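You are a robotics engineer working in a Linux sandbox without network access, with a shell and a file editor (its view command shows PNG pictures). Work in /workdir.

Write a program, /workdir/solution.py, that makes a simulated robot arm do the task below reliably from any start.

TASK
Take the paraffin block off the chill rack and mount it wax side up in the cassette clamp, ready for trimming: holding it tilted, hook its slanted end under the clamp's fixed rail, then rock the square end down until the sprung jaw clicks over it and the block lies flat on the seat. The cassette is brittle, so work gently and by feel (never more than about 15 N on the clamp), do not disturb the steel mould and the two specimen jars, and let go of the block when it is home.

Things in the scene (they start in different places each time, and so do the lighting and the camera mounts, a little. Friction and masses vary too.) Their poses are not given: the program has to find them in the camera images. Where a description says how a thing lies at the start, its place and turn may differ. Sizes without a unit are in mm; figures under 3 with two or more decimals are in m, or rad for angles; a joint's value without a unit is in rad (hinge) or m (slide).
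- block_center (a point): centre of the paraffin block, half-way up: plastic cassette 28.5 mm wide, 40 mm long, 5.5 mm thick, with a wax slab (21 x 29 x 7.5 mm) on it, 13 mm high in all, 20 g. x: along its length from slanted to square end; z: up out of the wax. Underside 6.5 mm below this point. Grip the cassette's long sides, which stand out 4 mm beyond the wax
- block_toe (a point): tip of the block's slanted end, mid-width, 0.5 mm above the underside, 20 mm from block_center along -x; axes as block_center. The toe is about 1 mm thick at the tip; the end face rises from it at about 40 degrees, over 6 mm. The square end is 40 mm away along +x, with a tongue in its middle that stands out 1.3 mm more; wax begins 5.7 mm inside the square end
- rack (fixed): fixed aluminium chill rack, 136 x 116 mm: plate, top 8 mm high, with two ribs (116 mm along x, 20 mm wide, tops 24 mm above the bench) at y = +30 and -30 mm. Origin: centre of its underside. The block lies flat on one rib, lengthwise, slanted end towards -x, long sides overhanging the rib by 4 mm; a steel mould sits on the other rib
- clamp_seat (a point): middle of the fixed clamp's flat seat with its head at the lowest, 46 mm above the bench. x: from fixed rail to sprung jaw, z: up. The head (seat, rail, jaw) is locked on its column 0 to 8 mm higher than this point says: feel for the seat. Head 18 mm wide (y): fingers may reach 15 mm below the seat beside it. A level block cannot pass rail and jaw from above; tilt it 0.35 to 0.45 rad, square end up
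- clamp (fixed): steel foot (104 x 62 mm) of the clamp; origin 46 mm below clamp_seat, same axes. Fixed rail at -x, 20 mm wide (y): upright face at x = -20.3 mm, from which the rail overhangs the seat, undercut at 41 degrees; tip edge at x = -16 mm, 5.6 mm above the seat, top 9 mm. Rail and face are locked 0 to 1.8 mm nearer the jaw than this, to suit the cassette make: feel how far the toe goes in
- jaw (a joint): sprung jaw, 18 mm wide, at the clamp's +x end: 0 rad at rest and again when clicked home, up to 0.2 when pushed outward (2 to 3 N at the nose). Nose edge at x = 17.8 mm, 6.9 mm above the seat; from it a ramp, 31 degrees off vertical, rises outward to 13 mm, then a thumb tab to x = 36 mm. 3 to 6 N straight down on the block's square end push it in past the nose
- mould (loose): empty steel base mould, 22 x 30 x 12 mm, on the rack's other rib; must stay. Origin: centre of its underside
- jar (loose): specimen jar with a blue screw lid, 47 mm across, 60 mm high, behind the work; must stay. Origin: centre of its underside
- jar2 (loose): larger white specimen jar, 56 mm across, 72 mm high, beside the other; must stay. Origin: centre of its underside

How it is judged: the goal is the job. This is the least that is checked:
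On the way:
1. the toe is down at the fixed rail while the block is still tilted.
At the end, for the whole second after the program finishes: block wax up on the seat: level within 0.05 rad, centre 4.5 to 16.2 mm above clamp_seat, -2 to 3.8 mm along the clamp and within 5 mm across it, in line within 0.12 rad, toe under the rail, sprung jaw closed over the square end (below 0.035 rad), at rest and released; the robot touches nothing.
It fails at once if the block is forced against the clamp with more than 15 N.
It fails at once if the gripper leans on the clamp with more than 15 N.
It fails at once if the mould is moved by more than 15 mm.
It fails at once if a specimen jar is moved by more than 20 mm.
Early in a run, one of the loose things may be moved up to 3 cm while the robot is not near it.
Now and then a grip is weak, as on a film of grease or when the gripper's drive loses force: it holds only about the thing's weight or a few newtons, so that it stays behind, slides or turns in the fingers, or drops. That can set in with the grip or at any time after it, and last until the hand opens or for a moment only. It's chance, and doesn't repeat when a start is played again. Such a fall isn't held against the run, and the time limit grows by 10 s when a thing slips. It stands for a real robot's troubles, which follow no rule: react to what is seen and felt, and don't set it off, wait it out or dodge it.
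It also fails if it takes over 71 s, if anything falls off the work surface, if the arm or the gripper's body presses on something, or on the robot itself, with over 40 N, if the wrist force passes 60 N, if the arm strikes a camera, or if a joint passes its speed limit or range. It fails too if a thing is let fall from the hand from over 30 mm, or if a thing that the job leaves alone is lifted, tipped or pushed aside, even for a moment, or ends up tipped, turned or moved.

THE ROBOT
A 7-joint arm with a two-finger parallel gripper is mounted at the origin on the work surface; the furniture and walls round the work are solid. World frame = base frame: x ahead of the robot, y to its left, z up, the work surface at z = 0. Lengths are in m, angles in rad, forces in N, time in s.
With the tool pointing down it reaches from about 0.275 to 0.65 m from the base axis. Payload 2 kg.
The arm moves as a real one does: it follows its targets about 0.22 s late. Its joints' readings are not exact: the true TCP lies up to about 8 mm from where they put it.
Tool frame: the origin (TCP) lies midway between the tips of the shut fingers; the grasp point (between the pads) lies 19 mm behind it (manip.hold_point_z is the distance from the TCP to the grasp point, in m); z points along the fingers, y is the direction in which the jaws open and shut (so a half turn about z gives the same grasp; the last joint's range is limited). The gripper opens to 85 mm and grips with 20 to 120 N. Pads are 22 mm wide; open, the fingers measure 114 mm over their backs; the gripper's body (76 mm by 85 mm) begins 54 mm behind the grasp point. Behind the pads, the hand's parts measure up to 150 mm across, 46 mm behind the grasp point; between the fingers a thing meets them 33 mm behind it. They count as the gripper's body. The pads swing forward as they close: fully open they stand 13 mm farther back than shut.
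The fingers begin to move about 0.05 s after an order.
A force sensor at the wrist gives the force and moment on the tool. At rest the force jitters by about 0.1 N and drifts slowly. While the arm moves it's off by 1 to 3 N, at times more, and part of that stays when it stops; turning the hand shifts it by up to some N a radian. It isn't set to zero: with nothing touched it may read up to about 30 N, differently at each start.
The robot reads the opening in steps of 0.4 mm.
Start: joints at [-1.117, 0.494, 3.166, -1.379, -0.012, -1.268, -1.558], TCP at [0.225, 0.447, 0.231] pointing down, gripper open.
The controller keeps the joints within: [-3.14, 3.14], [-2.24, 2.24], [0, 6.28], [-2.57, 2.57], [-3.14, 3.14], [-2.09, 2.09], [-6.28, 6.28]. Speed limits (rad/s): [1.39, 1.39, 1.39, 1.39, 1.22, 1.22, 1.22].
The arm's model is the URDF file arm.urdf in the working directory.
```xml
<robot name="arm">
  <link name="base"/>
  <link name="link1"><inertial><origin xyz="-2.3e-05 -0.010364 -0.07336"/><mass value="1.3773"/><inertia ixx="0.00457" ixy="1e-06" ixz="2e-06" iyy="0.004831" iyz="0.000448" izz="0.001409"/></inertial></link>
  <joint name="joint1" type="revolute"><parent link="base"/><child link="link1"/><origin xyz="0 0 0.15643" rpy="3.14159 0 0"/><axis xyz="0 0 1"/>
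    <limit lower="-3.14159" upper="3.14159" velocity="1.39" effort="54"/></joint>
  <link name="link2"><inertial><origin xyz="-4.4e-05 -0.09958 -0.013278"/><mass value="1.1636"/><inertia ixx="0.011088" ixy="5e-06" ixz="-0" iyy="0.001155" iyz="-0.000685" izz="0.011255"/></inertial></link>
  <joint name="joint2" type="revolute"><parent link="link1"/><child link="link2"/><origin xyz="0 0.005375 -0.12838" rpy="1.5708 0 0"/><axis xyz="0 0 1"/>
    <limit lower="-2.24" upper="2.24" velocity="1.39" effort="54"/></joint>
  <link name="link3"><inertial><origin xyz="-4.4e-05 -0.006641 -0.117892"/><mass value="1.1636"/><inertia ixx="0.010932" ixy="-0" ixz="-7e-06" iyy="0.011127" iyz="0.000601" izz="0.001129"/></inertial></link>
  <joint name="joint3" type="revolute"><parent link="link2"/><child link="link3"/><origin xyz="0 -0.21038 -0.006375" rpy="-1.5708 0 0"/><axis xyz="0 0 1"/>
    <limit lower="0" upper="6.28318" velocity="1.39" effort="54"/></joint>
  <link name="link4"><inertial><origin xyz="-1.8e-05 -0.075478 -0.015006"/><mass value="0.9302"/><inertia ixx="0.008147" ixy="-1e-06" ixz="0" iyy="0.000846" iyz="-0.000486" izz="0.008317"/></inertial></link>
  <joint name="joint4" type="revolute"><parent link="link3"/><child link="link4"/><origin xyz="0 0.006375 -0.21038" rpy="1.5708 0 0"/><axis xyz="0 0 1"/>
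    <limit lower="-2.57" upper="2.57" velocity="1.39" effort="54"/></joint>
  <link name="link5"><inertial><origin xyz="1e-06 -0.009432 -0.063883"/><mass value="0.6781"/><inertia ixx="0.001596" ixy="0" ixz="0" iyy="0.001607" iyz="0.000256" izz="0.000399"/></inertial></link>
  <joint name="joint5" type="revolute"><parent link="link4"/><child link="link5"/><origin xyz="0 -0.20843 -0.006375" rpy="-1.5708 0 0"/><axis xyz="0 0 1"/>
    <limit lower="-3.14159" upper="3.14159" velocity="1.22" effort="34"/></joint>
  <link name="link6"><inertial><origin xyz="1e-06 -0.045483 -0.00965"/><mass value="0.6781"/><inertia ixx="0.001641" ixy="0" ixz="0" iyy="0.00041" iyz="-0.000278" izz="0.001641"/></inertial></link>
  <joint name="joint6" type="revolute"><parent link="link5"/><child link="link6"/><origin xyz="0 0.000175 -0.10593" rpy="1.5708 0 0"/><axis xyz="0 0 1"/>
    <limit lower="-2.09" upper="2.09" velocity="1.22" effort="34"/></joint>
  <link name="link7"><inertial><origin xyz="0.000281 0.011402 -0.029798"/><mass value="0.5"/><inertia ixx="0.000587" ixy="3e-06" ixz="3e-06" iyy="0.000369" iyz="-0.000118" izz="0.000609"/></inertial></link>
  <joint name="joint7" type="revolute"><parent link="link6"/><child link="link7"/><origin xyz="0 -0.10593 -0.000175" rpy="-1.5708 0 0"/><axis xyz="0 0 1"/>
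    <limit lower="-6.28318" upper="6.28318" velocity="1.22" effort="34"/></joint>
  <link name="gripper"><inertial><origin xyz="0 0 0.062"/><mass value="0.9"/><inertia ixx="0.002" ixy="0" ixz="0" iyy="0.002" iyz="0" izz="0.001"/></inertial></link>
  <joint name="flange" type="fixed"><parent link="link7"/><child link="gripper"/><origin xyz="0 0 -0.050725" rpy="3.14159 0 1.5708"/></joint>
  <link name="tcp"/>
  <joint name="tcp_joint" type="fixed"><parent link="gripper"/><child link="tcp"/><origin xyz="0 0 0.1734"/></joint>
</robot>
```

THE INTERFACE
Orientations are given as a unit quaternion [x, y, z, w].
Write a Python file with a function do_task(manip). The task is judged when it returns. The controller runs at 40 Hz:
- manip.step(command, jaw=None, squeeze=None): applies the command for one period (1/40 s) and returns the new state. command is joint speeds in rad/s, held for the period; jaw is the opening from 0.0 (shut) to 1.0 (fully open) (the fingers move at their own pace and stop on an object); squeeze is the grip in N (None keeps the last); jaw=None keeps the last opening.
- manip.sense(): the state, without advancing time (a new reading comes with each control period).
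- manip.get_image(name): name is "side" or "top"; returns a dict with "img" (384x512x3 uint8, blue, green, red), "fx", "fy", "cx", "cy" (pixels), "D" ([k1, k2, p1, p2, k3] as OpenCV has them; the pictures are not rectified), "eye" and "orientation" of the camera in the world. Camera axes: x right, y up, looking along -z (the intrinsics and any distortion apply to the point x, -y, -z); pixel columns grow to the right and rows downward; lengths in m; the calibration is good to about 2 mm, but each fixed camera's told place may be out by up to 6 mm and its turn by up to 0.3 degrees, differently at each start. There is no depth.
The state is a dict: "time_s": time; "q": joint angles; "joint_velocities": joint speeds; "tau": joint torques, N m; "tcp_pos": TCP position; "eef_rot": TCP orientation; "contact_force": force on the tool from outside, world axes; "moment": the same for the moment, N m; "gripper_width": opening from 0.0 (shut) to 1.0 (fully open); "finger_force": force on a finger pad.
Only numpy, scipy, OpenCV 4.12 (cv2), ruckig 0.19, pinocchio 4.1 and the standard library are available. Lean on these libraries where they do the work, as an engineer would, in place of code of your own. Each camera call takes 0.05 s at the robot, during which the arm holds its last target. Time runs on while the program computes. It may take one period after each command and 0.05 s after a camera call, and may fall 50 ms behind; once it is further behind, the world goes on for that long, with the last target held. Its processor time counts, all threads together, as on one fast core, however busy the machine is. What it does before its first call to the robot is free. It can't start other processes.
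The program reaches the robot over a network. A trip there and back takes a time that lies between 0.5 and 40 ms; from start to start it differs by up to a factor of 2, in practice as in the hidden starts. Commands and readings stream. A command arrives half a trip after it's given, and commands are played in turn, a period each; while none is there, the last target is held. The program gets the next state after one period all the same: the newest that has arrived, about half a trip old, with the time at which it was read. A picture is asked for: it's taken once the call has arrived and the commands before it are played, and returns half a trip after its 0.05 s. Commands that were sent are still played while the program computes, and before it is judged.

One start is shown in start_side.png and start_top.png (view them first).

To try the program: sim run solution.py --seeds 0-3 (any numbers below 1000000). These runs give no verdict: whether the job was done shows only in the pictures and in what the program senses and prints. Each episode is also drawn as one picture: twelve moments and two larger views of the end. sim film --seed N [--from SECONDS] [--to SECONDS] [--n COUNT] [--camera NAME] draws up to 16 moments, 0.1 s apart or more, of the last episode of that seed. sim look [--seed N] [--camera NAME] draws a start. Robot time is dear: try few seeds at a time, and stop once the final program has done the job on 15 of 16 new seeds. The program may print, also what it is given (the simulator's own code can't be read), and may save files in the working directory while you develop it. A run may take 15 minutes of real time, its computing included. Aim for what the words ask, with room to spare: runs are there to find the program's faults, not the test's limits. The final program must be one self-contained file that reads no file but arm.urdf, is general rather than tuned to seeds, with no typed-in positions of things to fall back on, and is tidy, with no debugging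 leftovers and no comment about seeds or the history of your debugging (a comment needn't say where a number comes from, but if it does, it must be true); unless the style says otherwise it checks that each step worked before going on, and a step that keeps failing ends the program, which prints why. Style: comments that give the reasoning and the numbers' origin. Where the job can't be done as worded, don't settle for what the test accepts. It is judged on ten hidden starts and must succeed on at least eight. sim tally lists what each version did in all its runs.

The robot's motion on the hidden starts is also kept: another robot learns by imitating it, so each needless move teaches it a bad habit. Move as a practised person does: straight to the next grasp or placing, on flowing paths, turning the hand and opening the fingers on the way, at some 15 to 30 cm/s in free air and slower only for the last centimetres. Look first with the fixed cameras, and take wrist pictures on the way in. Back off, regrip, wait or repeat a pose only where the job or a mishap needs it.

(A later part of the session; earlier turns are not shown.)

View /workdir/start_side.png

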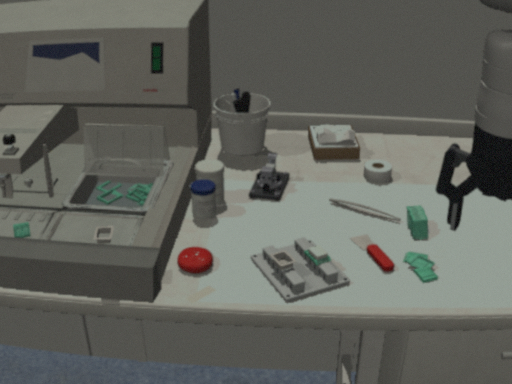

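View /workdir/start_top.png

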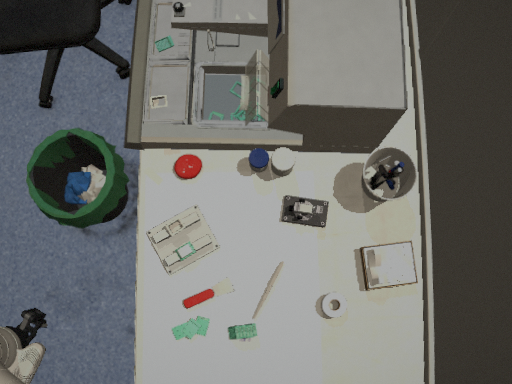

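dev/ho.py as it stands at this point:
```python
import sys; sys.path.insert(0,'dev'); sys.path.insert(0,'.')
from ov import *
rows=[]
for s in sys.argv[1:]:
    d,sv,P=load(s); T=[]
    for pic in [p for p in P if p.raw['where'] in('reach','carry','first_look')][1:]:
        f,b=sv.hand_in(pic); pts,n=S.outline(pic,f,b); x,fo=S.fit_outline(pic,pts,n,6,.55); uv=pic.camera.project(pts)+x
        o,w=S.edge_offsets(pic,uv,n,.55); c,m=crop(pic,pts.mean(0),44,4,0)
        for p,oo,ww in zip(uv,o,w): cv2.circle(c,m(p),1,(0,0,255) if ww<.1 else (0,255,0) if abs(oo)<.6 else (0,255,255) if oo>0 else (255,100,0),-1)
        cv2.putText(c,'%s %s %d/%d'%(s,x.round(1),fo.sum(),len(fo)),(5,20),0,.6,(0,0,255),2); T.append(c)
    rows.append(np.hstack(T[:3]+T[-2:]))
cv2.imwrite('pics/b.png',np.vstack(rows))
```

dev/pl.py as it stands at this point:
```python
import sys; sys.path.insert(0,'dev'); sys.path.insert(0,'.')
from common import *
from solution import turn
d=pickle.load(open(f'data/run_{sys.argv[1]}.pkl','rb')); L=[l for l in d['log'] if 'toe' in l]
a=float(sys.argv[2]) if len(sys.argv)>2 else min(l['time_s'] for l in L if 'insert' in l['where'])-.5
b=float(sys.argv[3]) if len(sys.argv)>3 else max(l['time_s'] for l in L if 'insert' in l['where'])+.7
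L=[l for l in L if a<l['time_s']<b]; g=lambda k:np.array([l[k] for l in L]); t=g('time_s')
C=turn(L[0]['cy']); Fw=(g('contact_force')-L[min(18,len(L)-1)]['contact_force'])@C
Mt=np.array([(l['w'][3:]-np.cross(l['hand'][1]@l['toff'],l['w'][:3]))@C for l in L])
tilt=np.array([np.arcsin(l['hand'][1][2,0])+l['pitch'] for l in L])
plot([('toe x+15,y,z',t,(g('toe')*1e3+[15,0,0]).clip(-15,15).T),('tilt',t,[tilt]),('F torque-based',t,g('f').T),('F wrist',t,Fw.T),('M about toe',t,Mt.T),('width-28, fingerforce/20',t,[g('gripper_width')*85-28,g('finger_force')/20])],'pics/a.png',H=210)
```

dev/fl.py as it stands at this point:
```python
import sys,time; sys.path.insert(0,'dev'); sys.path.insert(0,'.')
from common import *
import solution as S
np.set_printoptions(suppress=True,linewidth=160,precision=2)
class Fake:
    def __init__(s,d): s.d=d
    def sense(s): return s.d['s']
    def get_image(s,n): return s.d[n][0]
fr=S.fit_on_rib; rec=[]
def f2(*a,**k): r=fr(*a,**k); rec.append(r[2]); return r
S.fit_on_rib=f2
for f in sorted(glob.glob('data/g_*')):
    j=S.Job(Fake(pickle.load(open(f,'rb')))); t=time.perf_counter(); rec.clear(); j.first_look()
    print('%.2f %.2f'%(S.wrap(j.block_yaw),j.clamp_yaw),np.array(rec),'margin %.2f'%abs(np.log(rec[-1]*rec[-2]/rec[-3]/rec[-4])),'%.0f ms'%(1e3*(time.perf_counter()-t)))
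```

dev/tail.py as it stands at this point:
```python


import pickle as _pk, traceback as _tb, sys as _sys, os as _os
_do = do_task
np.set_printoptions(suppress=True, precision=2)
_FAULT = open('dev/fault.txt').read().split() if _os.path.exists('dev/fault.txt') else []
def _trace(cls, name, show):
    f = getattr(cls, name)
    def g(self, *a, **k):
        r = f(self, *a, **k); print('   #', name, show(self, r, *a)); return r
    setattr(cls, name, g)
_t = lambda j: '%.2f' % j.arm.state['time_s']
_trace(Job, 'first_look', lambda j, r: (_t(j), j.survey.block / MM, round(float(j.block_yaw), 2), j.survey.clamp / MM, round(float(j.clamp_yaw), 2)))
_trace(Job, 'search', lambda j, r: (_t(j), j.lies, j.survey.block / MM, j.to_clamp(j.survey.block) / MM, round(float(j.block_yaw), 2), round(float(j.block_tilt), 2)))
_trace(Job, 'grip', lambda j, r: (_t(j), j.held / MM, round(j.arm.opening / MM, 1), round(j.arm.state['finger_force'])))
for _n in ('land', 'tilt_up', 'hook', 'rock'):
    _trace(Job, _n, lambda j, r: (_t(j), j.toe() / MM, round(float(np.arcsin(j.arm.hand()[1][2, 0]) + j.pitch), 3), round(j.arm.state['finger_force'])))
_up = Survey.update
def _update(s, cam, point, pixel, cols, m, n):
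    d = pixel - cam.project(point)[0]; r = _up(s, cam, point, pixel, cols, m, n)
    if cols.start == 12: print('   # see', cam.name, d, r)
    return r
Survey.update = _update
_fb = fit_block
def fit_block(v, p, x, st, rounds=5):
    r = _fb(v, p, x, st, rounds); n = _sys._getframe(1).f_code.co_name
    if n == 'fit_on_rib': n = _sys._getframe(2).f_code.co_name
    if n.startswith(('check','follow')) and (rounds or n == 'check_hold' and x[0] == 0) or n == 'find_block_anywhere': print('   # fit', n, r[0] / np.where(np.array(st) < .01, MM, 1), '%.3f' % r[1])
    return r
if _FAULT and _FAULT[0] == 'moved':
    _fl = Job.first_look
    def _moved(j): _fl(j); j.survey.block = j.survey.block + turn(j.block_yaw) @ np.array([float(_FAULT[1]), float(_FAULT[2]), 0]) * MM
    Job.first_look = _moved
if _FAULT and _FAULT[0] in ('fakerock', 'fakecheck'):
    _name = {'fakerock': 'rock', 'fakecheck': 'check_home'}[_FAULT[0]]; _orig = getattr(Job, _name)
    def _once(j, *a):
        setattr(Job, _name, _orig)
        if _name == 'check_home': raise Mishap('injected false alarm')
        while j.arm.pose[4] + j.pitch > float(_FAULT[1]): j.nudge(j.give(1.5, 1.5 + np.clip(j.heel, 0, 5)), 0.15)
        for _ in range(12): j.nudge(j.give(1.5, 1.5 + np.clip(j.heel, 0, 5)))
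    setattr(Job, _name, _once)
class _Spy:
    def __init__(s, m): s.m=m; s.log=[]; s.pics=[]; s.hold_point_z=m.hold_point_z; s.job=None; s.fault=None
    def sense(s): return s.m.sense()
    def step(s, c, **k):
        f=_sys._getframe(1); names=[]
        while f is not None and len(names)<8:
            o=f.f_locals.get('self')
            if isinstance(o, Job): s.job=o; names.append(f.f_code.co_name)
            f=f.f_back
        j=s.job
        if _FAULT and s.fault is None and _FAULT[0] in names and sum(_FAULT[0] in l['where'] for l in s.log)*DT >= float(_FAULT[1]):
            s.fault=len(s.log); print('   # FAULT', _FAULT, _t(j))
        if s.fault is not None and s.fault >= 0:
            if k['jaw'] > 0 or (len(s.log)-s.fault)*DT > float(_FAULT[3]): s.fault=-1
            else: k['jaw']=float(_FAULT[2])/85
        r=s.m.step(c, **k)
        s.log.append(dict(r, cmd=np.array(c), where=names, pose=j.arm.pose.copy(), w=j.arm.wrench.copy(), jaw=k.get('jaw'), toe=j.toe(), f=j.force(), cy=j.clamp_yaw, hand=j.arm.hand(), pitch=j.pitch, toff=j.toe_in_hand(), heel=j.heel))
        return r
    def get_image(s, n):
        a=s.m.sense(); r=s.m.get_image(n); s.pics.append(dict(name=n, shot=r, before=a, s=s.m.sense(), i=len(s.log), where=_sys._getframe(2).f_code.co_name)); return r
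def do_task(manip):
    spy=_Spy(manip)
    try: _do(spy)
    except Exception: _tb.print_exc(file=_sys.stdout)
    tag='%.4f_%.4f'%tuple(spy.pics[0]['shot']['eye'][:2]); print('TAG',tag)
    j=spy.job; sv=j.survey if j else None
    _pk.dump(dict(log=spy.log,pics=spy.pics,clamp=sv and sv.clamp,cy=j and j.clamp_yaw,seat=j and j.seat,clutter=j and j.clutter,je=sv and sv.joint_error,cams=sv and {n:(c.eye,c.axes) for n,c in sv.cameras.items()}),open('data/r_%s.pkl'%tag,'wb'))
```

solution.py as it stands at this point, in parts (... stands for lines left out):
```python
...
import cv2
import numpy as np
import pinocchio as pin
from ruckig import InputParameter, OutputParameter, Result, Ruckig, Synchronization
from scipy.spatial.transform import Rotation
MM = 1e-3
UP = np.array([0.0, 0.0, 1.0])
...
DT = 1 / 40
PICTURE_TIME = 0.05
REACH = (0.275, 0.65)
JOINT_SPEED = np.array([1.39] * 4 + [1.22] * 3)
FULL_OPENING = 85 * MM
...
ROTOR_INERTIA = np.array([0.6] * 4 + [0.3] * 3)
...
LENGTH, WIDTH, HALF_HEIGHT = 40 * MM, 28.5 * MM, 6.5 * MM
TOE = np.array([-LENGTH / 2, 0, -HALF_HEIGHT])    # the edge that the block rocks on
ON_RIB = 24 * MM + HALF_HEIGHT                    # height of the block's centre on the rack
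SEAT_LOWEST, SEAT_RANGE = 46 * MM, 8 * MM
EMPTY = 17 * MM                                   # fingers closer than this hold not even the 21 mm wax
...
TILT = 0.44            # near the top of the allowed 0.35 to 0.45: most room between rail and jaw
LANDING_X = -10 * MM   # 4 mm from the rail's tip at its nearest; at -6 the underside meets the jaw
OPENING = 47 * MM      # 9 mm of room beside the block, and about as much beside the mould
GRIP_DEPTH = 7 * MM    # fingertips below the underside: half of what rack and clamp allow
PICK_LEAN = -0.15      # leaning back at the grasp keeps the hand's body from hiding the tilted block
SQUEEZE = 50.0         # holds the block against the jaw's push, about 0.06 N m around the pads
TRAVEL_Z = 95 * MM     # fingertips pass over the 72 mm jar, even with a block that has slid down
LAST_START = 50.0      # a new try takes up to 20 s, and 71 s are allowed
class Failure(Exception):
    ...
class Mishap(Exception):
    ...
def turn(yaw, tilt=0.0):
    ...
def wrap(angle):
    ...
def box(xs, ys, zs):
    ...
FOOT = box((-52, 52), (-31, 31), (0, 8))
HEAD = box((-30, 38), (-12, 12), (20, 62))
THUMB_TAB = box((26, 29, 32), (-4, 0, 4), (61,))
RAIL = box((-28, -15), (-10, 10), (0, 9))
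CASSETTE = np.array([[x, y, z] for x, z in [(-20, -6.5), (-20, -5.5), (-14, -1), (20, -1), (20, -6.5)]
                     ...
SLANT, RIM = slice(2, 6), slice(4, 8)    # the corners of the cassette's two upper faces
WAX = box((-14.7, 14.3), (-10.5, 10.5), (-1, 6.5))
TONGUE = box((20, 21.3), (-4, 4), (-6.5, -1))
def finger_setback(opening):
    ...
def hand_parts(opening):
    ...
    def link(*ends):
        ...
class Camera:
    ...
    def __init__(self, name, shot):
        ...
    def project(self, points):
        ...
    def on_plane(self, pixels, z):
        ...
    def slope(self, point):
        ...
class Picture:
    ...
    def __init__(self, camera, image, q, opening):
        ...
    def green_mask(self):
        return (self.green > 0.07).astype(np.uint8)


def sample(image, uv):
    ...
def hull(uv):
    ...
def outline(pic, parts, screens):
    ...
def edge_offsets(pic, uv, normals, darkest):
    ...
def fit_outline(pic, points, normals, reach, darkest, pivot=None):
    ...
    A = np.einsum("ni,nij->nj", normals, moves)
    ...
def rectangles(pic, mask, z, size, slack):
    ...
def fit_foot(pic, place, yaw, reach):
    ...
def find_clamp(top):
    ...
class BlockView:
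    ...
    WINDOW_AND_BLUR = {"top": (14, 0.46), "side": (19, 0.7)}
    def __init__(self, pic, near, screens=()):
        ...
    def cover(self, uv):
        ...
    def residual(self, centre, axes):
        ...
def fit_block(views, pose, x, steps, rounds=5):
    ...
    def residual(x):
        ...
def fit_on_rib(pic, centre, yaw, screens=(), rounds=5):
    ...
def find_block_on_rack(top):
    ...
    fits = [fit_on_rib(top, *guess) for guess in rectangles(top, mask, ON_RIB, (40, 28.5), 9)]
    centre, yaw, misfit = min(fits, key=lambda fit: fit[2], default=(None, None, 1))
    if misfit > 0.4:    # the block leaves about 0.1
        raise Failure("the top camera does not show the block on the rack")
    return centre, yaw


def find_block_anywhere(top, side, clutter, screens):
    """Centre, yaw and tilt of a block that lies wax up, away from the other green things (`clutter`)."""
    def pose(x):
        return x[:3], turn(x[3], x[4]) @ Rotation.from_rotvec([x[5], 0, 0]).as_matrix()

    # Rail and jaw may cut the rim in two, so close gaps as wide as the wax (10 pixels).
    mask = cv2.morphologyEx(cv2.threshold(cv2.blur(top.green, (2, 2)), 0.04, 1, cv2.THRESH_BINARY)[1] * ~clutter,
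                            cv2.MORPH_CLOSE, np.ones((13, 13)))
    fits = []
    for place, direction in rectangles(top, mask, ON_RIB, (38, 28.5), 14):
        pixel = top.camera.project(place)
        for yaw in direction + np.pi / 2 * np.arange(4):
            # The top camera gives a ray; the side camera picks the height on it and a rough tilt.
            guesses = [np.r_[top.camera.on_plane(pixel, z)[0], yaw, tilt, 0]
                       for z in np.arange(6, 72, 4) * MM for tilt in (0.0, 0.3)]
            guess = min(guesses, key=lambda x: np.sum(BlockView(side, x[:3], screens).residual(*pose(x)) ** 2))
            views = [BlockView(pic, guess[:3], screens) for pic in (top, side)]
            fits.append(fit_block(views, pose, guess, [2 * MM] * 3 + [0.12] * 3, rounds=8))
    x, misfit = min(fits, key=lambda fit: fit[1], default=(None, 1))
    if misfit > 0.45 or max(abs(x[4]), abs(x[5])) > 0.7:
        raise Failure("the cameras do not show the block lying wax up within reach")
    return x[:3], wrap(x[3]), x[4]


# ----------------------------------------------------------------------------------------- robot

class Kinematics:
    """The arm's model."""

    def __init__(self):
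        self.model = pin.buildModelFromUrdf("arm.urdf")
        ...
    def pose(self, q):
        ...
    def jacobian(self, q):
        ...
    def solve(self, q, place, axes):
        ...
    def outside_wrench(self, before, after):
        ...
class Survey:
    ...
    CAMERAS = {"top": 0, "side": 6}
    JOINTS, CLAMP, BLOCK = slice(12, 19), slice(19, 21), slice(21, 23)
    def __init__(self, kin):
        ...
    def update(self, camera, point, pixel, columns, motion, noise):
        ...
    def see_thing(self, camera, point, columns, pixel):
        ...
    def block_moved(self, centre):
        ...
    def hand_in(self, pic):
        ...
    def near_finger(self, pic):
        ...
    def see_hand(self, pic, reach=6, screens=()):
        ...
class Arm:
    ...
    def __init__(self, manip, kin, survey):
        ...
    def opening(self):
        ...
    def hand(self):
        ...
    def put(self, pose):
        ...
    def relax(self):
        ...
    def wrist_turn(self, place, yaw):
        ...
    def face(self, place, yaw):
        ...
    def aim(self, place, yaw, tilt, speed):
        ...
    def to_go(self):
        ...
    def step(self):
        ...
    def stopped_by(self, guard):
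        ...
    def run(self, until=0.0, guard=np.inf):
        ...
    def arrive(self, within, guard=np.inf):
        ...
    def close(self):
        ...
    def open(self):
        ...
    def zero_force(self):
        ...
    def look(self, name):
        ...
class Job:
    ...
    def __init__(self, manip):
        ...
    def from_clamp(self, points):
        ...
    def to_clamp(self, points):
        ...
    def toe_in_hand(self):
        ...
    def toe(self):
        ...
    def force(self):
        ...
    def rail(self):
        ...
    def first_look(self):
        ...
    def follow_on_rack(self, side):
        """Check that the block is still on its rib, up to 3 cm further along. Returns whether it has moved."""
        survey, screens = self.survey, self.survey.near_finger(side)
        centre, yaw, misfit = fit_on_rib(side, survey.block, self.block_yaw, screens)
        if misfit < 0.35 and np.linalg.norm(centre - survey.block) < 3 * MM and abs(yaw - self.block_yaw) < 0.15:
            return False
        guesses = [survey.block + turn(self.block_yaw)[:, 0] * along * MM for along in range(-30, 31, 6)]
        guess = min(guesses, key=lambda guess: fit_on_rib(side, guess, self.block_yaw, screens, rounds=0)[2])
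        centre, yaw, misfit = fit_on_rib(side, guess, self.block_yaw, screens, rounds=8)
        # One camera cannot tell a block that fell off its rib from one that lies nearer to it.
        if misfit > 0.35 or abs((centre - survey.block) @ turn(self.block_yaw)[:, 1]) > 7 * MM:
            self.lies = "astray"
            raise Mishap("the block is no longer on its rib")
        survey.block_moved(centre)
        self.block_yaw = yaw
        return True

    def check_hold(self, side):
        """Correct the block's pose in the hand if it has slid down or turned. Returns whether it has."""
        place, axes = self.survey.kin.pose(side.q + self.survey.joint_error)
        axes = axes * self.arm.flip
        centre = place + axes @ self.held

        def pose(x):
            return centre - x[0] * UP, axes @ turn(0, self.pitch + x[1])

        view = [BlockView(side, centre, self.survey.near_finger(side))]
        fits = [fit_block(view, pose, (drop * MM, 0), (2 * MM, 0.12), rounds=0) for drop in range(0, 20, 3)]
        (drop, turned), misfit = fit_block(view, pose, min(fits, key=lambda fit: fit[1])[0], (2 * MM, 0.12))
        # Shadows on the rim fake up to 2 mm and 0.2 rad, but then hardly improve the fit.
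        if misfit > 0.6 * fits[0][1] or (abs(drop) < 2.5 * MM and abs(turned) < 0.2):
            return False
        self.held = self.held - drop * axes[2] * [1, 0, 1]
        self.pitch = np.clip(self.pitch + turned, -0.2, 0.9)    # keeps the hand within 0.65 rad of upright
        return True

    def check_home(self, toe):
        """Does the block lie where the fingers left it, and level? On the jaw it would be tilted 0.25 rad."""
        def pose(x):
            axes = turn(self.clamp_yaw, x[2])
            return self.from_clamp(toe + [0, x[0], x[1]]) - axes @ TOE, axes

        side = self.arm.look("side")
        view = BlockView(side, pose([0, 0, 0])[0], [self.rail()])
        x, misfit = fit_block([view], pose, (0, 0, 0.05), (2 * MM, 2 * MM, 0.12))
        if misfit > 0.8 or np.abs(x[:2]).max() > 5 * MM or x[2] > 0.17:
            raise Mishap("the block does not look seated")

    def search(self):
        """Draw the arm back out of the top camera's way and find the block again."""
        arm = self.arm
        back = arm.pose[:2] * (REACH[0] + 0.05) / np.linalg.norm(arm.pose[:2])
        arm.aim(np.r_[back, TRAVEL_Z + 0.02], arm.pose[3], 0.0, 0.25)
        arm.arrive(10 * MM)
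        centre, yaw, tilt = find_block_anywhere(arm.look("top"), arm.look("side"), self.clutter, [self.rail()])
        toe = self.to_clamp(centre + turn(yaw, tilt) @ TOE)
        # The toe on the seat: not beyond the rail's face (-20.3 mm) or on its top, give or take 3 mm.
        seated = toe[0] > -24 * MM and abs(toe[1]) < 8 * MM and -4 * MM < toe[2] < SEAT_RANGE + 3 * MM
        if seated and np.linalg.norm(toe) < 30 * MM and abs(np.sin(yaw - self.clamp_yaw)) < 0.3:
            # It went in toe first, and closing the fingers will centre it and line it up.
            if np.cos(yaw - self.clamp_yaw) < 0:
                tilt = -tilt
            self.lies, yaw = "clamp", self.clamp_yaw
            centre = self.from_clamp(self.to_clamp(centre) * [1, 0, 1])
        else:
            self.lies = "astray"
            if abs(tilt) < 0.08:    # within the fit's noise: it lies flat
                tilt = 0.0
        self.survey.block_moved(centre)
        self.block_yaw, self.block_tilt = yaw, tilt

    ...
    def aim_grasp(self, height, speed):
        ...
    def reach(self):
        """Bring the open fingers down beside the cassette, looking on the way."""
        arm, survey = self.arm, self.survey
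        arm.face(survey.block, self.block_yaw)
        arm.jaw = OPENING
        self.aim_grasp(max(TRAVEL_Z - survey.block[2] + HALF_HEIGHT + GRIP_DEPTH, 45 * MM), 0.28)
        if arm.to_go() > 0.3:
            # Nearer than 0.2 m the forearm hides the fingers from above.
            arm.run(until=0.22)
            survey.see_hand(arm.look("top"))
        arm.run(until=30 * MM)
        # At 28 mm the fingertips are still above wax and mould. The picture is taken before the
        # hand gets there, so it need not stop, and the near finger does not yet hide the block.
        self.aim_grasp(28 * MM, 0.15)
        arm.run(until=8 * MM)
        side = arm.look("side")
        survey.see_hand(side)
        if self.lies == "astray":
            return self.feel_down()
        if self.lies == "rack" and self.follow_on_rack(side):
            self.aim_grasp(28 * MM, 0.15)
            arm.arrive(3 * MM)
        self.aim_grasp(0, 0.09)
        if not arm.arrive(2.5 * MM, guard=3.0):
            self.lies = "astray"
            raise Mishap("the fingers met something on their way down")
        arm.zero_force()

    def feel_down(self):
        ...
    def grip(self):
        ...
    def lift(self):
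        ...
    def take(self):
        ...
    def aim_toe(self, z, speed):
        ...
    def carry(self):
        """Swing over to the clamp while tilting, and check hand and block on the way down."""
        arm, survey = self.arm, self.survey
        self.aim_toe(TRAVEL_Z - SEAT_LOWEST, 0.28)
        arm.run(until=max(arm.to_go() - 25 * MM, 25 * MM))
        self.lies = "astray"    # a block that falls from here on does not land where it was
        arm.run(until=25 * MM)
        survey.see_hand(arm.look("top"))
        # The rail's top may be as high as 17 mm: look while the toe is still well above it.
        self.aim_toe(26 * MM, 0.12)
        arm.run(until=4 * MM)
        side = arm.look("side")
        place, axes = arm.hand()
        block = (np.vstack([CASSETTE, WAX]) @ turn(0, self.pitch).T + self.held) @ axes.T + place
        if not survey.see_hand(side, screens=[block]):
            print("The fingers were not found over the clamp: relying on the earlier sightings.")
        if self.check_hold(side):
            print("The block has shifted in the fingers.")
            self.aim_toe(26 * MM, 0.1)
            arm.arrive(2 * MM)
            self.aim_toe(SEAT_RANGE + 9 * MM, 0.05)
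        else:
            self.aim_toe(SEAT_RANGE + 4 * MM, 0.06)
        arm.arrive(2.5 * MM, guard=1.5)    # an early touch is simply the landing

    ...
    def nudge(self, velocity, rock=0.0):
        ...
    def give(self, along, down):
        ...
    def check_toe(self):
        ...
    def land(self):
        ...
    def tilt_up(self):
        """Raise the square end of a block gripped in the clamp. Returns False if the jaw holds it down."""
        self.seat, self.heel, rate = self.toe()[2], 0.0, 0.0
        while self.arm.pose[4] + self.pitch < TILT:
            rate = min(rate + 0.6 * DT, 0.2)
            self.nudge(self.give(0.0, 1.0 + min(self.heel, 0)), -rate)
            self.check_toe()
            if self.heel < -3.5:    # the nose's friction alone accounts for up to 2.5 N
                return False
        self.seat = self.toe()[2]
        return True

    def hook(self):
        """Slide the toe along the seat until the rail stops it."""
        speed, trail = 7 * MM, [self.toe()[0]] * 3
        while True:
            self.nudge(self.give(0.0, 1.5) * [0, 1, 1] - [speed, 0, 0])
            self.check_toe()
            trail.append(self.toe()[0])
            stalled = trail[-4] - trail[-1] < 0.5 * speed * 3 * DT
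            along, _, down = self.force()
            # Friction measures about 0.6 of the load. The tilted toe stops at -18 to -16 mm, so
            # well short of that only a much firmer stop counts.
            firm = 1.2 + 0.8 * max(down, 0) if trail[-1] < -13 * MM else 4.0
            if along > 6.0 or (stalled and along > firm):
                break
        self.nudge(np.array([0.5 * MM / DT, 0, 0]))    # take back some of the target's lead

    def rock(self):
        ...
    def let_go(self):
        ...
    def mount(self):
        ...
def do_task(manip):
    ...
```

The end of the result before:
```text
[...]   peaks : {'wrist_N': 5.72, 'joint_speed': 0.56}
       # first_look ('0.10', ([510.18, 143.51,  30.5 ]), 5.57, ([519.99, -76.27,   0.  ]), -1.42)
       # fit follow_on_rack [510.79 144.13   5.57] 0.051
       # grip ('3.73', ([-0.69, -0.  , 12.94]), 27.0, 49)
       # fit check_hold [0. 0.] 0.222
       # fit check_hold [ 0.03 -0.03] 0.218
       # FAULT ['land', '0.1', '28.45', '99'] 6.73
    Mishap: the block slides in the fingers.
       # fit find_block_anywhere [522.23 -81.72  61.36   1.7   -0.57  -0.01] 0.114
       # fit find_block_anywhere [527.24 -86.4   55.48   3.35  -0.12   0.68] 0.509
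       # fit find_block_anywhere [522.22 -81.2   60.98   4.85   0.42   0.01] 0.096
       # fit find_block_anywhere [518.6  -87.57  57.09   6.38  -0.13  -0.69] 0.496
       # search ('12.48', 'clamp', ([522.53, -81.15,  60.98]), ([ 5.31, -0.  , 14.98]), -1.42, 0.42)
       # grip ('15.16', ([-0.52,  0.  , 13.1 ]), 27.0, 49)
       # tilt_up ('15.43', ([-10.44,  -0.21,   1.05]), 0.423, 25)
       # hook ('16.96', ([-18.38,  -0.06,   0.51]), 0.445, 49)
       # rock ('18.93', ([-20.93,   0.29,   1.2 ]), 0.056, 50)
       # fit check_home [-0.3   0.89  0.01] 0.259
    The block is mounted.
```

```bash
cd /workdir; export OMP_NUM_THREADS=1; python3 dev/ho.py 15 16 17 18; python3 dev/pl.py 18 3.5 13.5
```

View /workdir/pics/b.png

View /workdir/pics/a.png

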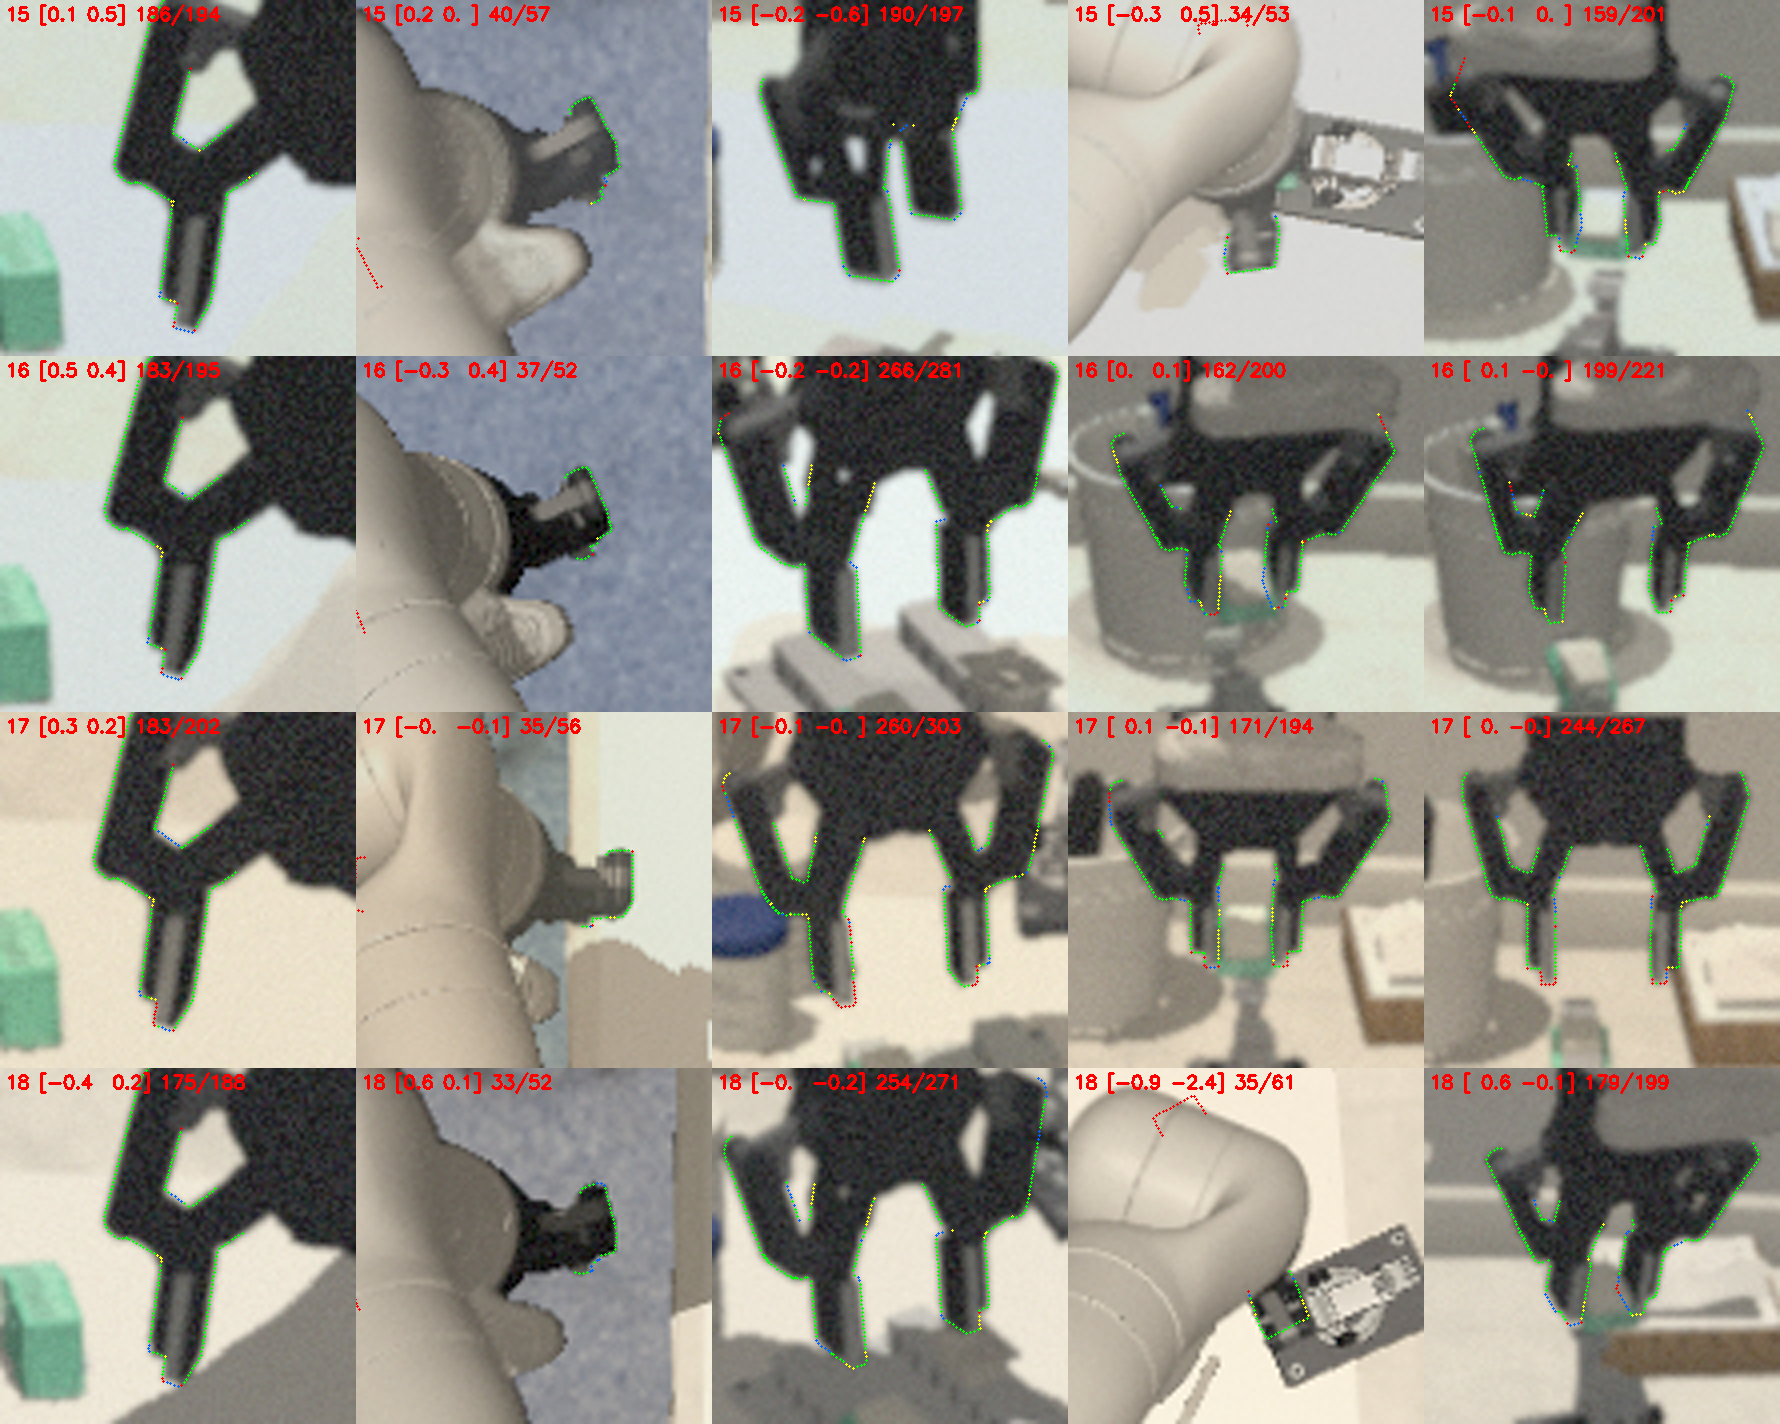

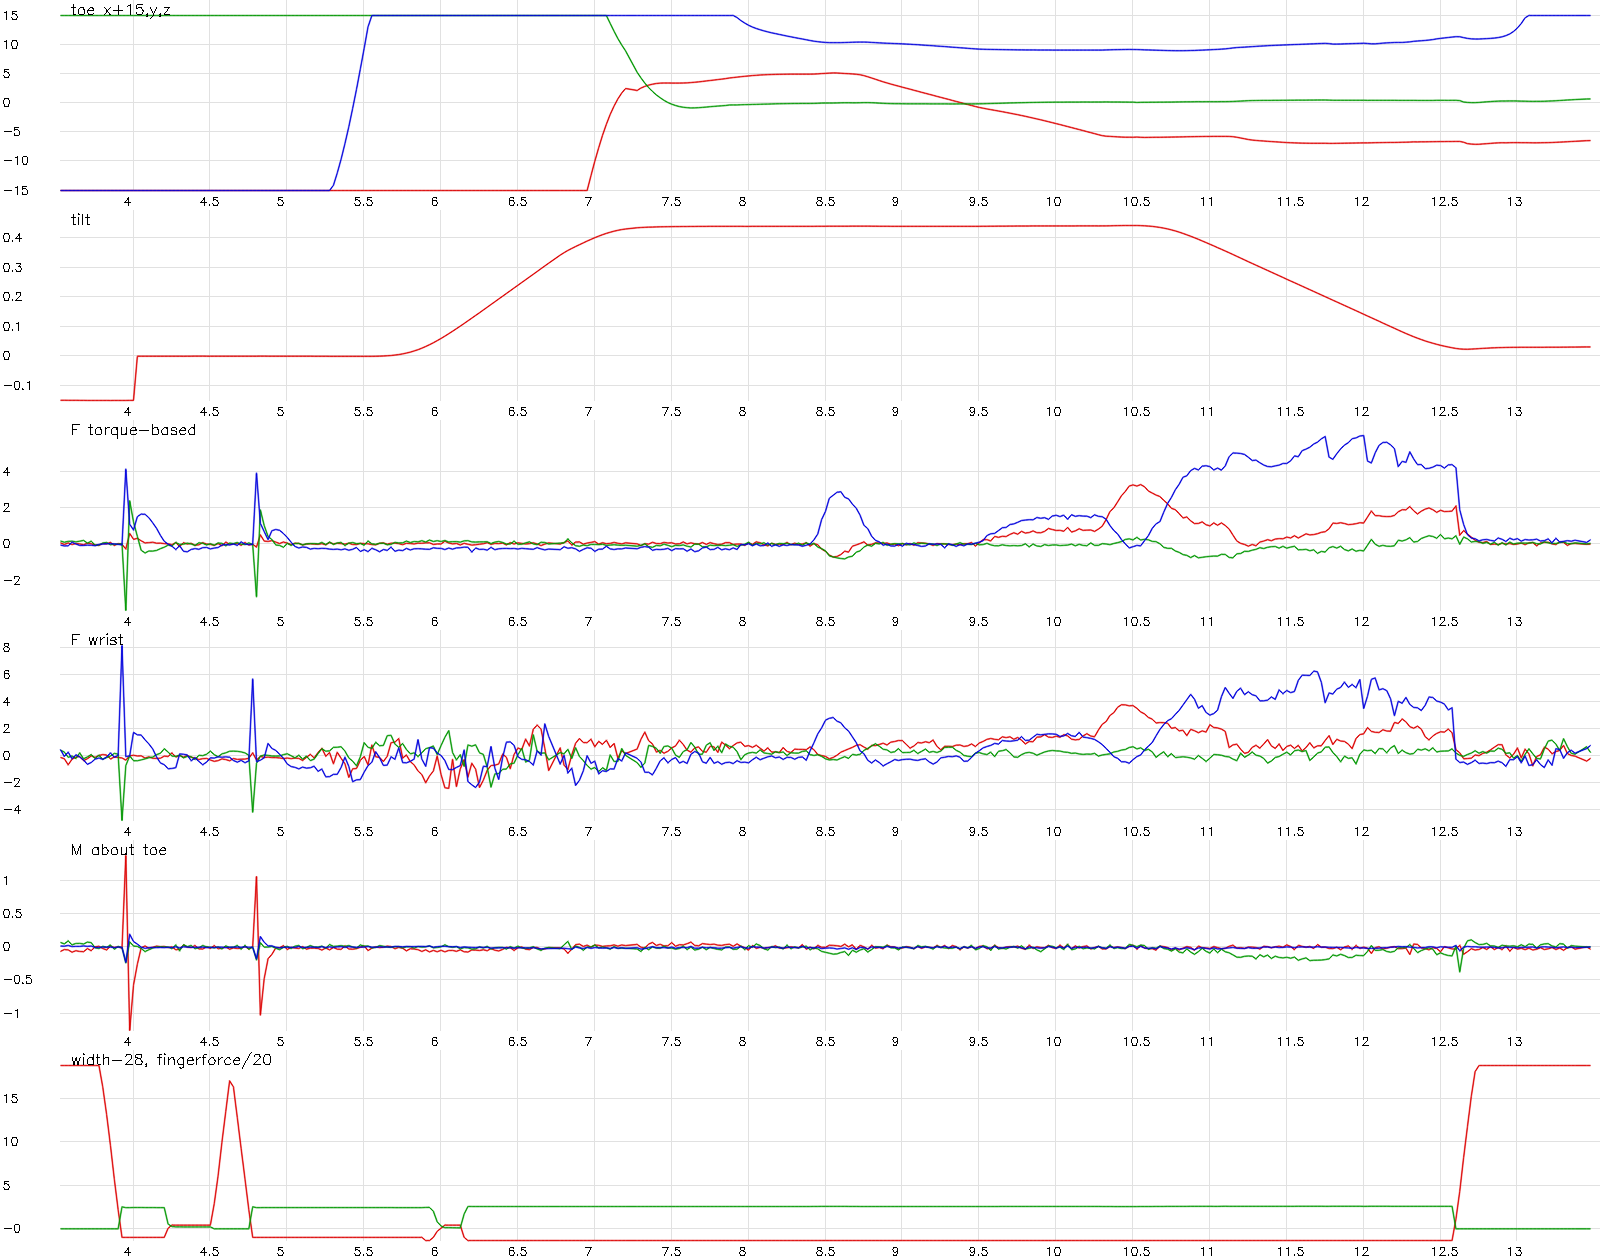

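```bash
cd /workdir; export OMP_NUM_THREADS=1; python3 - <<'E'
s=open('solution.py').read()
def rep(a,b):
    global s
    assert s.count(a)==1,(s.count(a),a); s=s.replace(a,b)
def block(a,b,new):
    global s
    i=s.index(a); j=s.index(b,i); s=s[:i]+new+s[j:]
rep("MM = 1e-3\n","cv2.setNumThreads(1)    # the pictures are small, and every thread's time is counted\n\nMM = 1e-3\n")
rep("""        survey.see_hand(arm.look("top"))
        # The rail""","""        # Against the dark foot the black hand has no outline.
        survey.see_hand(arm.look("top"), screens=[self.from_clamp(FOOT - SEAT_LOWEST * UP)])
        # The rail""")
block("def find_block_anywhere","# ----------------------------------------------------------------------------------------- robot",'''def find_block_anywhere(top, side, clutter, screens, last_yaw):
    """Centre, yaw and tilt of a block that lies wax up, away from the other green things (`clutter`)."""
    def pose(x):
        return x[:3], turn(x[3], x[4]) @ Rotation.from_rotvec([x[5], 0, 0]).as_matrix()

    def refine(x):
        views = [BlockView(pic, x[:3], screens) for pic in (top, side)]
        return fit_block(views, pose, x, [2 * MM] * 3 + [0.12] * 3, rounds=8)

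    def reverse(x):
        return x * [1, 1, 1, 1, -1, -1] + [0, 0, 0, np.pi, 0, 0]

    # Rail and jaw may cut the rim in two, so close gaps as wide as the wax (10 pixels).
    mask = cv2.morphologyEx(top.green_mask() * ~clutter, cv2.MORPH_CLOSE, np.ones((13, 13)))
    fits = []
    for place, direction in rectangles(top, mask, ON_RIB, (40, 28.5), 15):
        pixel = top.camera.project(place)
        for yaw in direction + np.pi / 2 * np.arange(4):
            # The top camera gives a ray; the side camera picks the height on it and a rough tilt.
            guesses = [np.r_[top.camera.on_plane(pixel, z)[0], yaw, tilt, 0]
                       for z in np.arange(6, 72, 4) * MM for tilt in (0.0, 0.3)]
            misfits = [np.sum(BlockView(side, x[:3], screens).residual(*pose(x)) ** 2) for x in guesses]
            fits.append(refine(guesses[np.argmin(misfits)]))
    if fits:
        # The wrong way round fits only 10 to 50 % worse, and a fall seldom turns the block round.
        best = min(fits, key=lambda fit: fit[1])
        x, misfit = min(best, refine(reverse(best[0])),
                        key=lambda fit: fit[1] * (1.0 if np.cos(fit[0][3] - last_yaw) > 0 else 1.25))
        if misfit < 0.5 and np.abs(x[4:]).max() < 0.7:
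            return x[:3], x[3], x[4]
    raise Failure("the cameras do not show the block lying wax up within reach")


''')
rep("""        return (self.green > 0.07).astype(np.uint8)""","""        return (self.green > 0.055).astype(np.uint8)    # low enough for the cassette in shadow""")
block("        centre, yaw, tilt = find_block_anywhere","        else:\n            self.lies = \"astray\"\n            if abs",'''        top, side = arm.look("top"), arm.look("side")
        centre, yaw, tilt = find_block_anywhere(top, side, self.clutter, [self.rail()], arm.pose[3])
        x, y, z = self.to_clamp(centre + turn(yaw, tilt) @ TOE)
        # Is the toe on the seat, give or take 3 mm? Then closing the fingers centres and aligns it.
        on_seat = -24 * MM < x < 0 and abs(y) < 8 * MM and -3 * MM < z < SEAT_RANGE + 3 * MM
        if on_seat and abs(wrap(yaw - self.clamp_yaw)) < 0.3:
            self.lies, yaw = "clamp", self.clamp_yaw
            centre = self.from_clamp(self.to_clamp(centre) * [1, 0, 1])
''')
block("        # Shadows on the rim fake","    def check_home",'''        if misfit > 0.7:
            return True
        # Shadows on the rim fake up to 2 mm and 0.25 rad, but then hardly improve the fit.
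        has_dropped, has_turned = drop > 2 * MM, abs(turned) > 0.2 and misfit < 0.6 * fits[0][1]
        if has_dropped:
            self.held = self.held - drop * axes[2] * [1, 0, 1]
        if has_turned:
            self.pitch = np.clip(self.pitch + turned, -0.2, 0.9)    # keeps the hand within 0.65 rad of upright
        return has_dropped or has_turned

''')
rep("if it has slid down or turned. Returns whether it has.","if it has slid or turned. Returns whether it may have.")
rep('print("The block has shifted in the fingers.")','print("The block seems to have shifted in the fingers: landing slowly.")')
rep("x[2] > 0.17:","x[2] > 0.1:    # level is seen to about 0.03 rad")
rep("On the jaw it would be tilted 0.25 rad.","Until the click it is tilted over 0.1 rad.")
rep("""            if self.heel < -3.5:    # the nose's friction alone accounts for up to 2.5 N
                return False
        self.seat = self.toe()[2]
        return True
""","""            if self.heel < -3.5:    # the nose's friction alone accounts for up to 2.5 N
                self.arm.relax()
                return self.arm.pose[4] + self.pitch > 0.2
        return True
""")
rep("""        self.nudge(np.array([0.5 * MM / DT, 0, 0]))    # take back some of the target's lead
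""","""        self.nudge(np.array([0.5 * MM / DT, 0, 0]))    # take back some of the target's lead
        self.seat = self.toe()[2]
""")
open('solution.py','w').write(s)
E
sed -i "s/or n == 'find_block_anywhere'/or n == 'refine' and r[1] < .4/" dev/tail.py
python3 dev/fl.py | cut -c1-90 | awk '{print $1,$2,$(NF-2),$(NF-1)}' | paste -sd'|'
cat > dev/fuzz.py <<'E'
import sys; sys.path.insert(0,'dev'); sys.path.insert(0,'.')
import solution as S, numpy as np
from ruckig import Result
class M:
    def sense(s): return dict(q=np.array([-1.117,.494,3.166,-1.379,-.012,-1.268,-1.558]),time_s=0)
r=np.random.default_rng(0); k=S.Kinematics(); a=S.Arm(M(),k,S.Survey(k)); bad=0; long=0
for i in range(40000):
    c=r.integers(5); p=a.pose.copy()
    if c==0: g=np.r_[r.uniform(.35,.55),r.uniform(-.15,.2),r.uniform(.02,.12),r.uniform(-2,0),r.uniform(-.2,.4)]
    elif c==1: g=p+[0,0,r.uniform(-.05,.05),0,0]
    elif c==2: g=np.array(a.plan.target_position)+np.r_[r.normal(0,1e-3,2),r.uniform(-.05,.05),0,0]
    elif c==3: g=p
    else: g=np.array(a.plan.target_position)+[0,0,-.02,0,0]
    a.aim(g[:3],g[3],g[4],r.choice([.015,.05,.1,.28])); n=0; until=r.choice([0,.004,.03])
    try:
        while a.moving and a.to_go()>=until and n<400:
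            res=a.planner.update(a.plan,a.planned); a.moving=res==Result.Working; a.planned.pass_to_input(a.plan); a.pose=np.array(a.planned.new_position); n+=1
            if res not in (Result.Working,Result.Finished): raise RuntimeError(res)
    except Exception as e:
        bad+=1
        if bad<4: print(c,str(e)[:900])
        a.put(a.pose)
    if r.random()<.1: a.put(a.pose)
print('bad',bad)
E
timeout 900 python3 dev/fuzz.py
```

```text
-0.74 -1.46 0.99 387|-0.84 -1.67 0.69 360|-1.39 -1.94 0.87 194|-1.69 -1.87 0.71 192|-0.49 -1.48 0.61 158|-0.53 -1.52 1.30 181|-1.32 -1.53 0.61 160|-1.04 -1.70 0.75 169|-1.44 -1.93 0.46 223|-0.49 -1.86 0.74 139|-0.89 -1.90 0.64 153|-0.85 -1.81 0.64 182|-0.51 -1.64 1.14 219|-1.56 -1.39 0.62 211|-0.72 -1.42 1.17 168|-1.42 -1.47 0.58 162|-1.38 -1.23 0.97 175|-0.44 -1.58 0.58 238|-0.98 -1.30 0.52 164|-1.10 -1.35 0.78 203
bad 0
```

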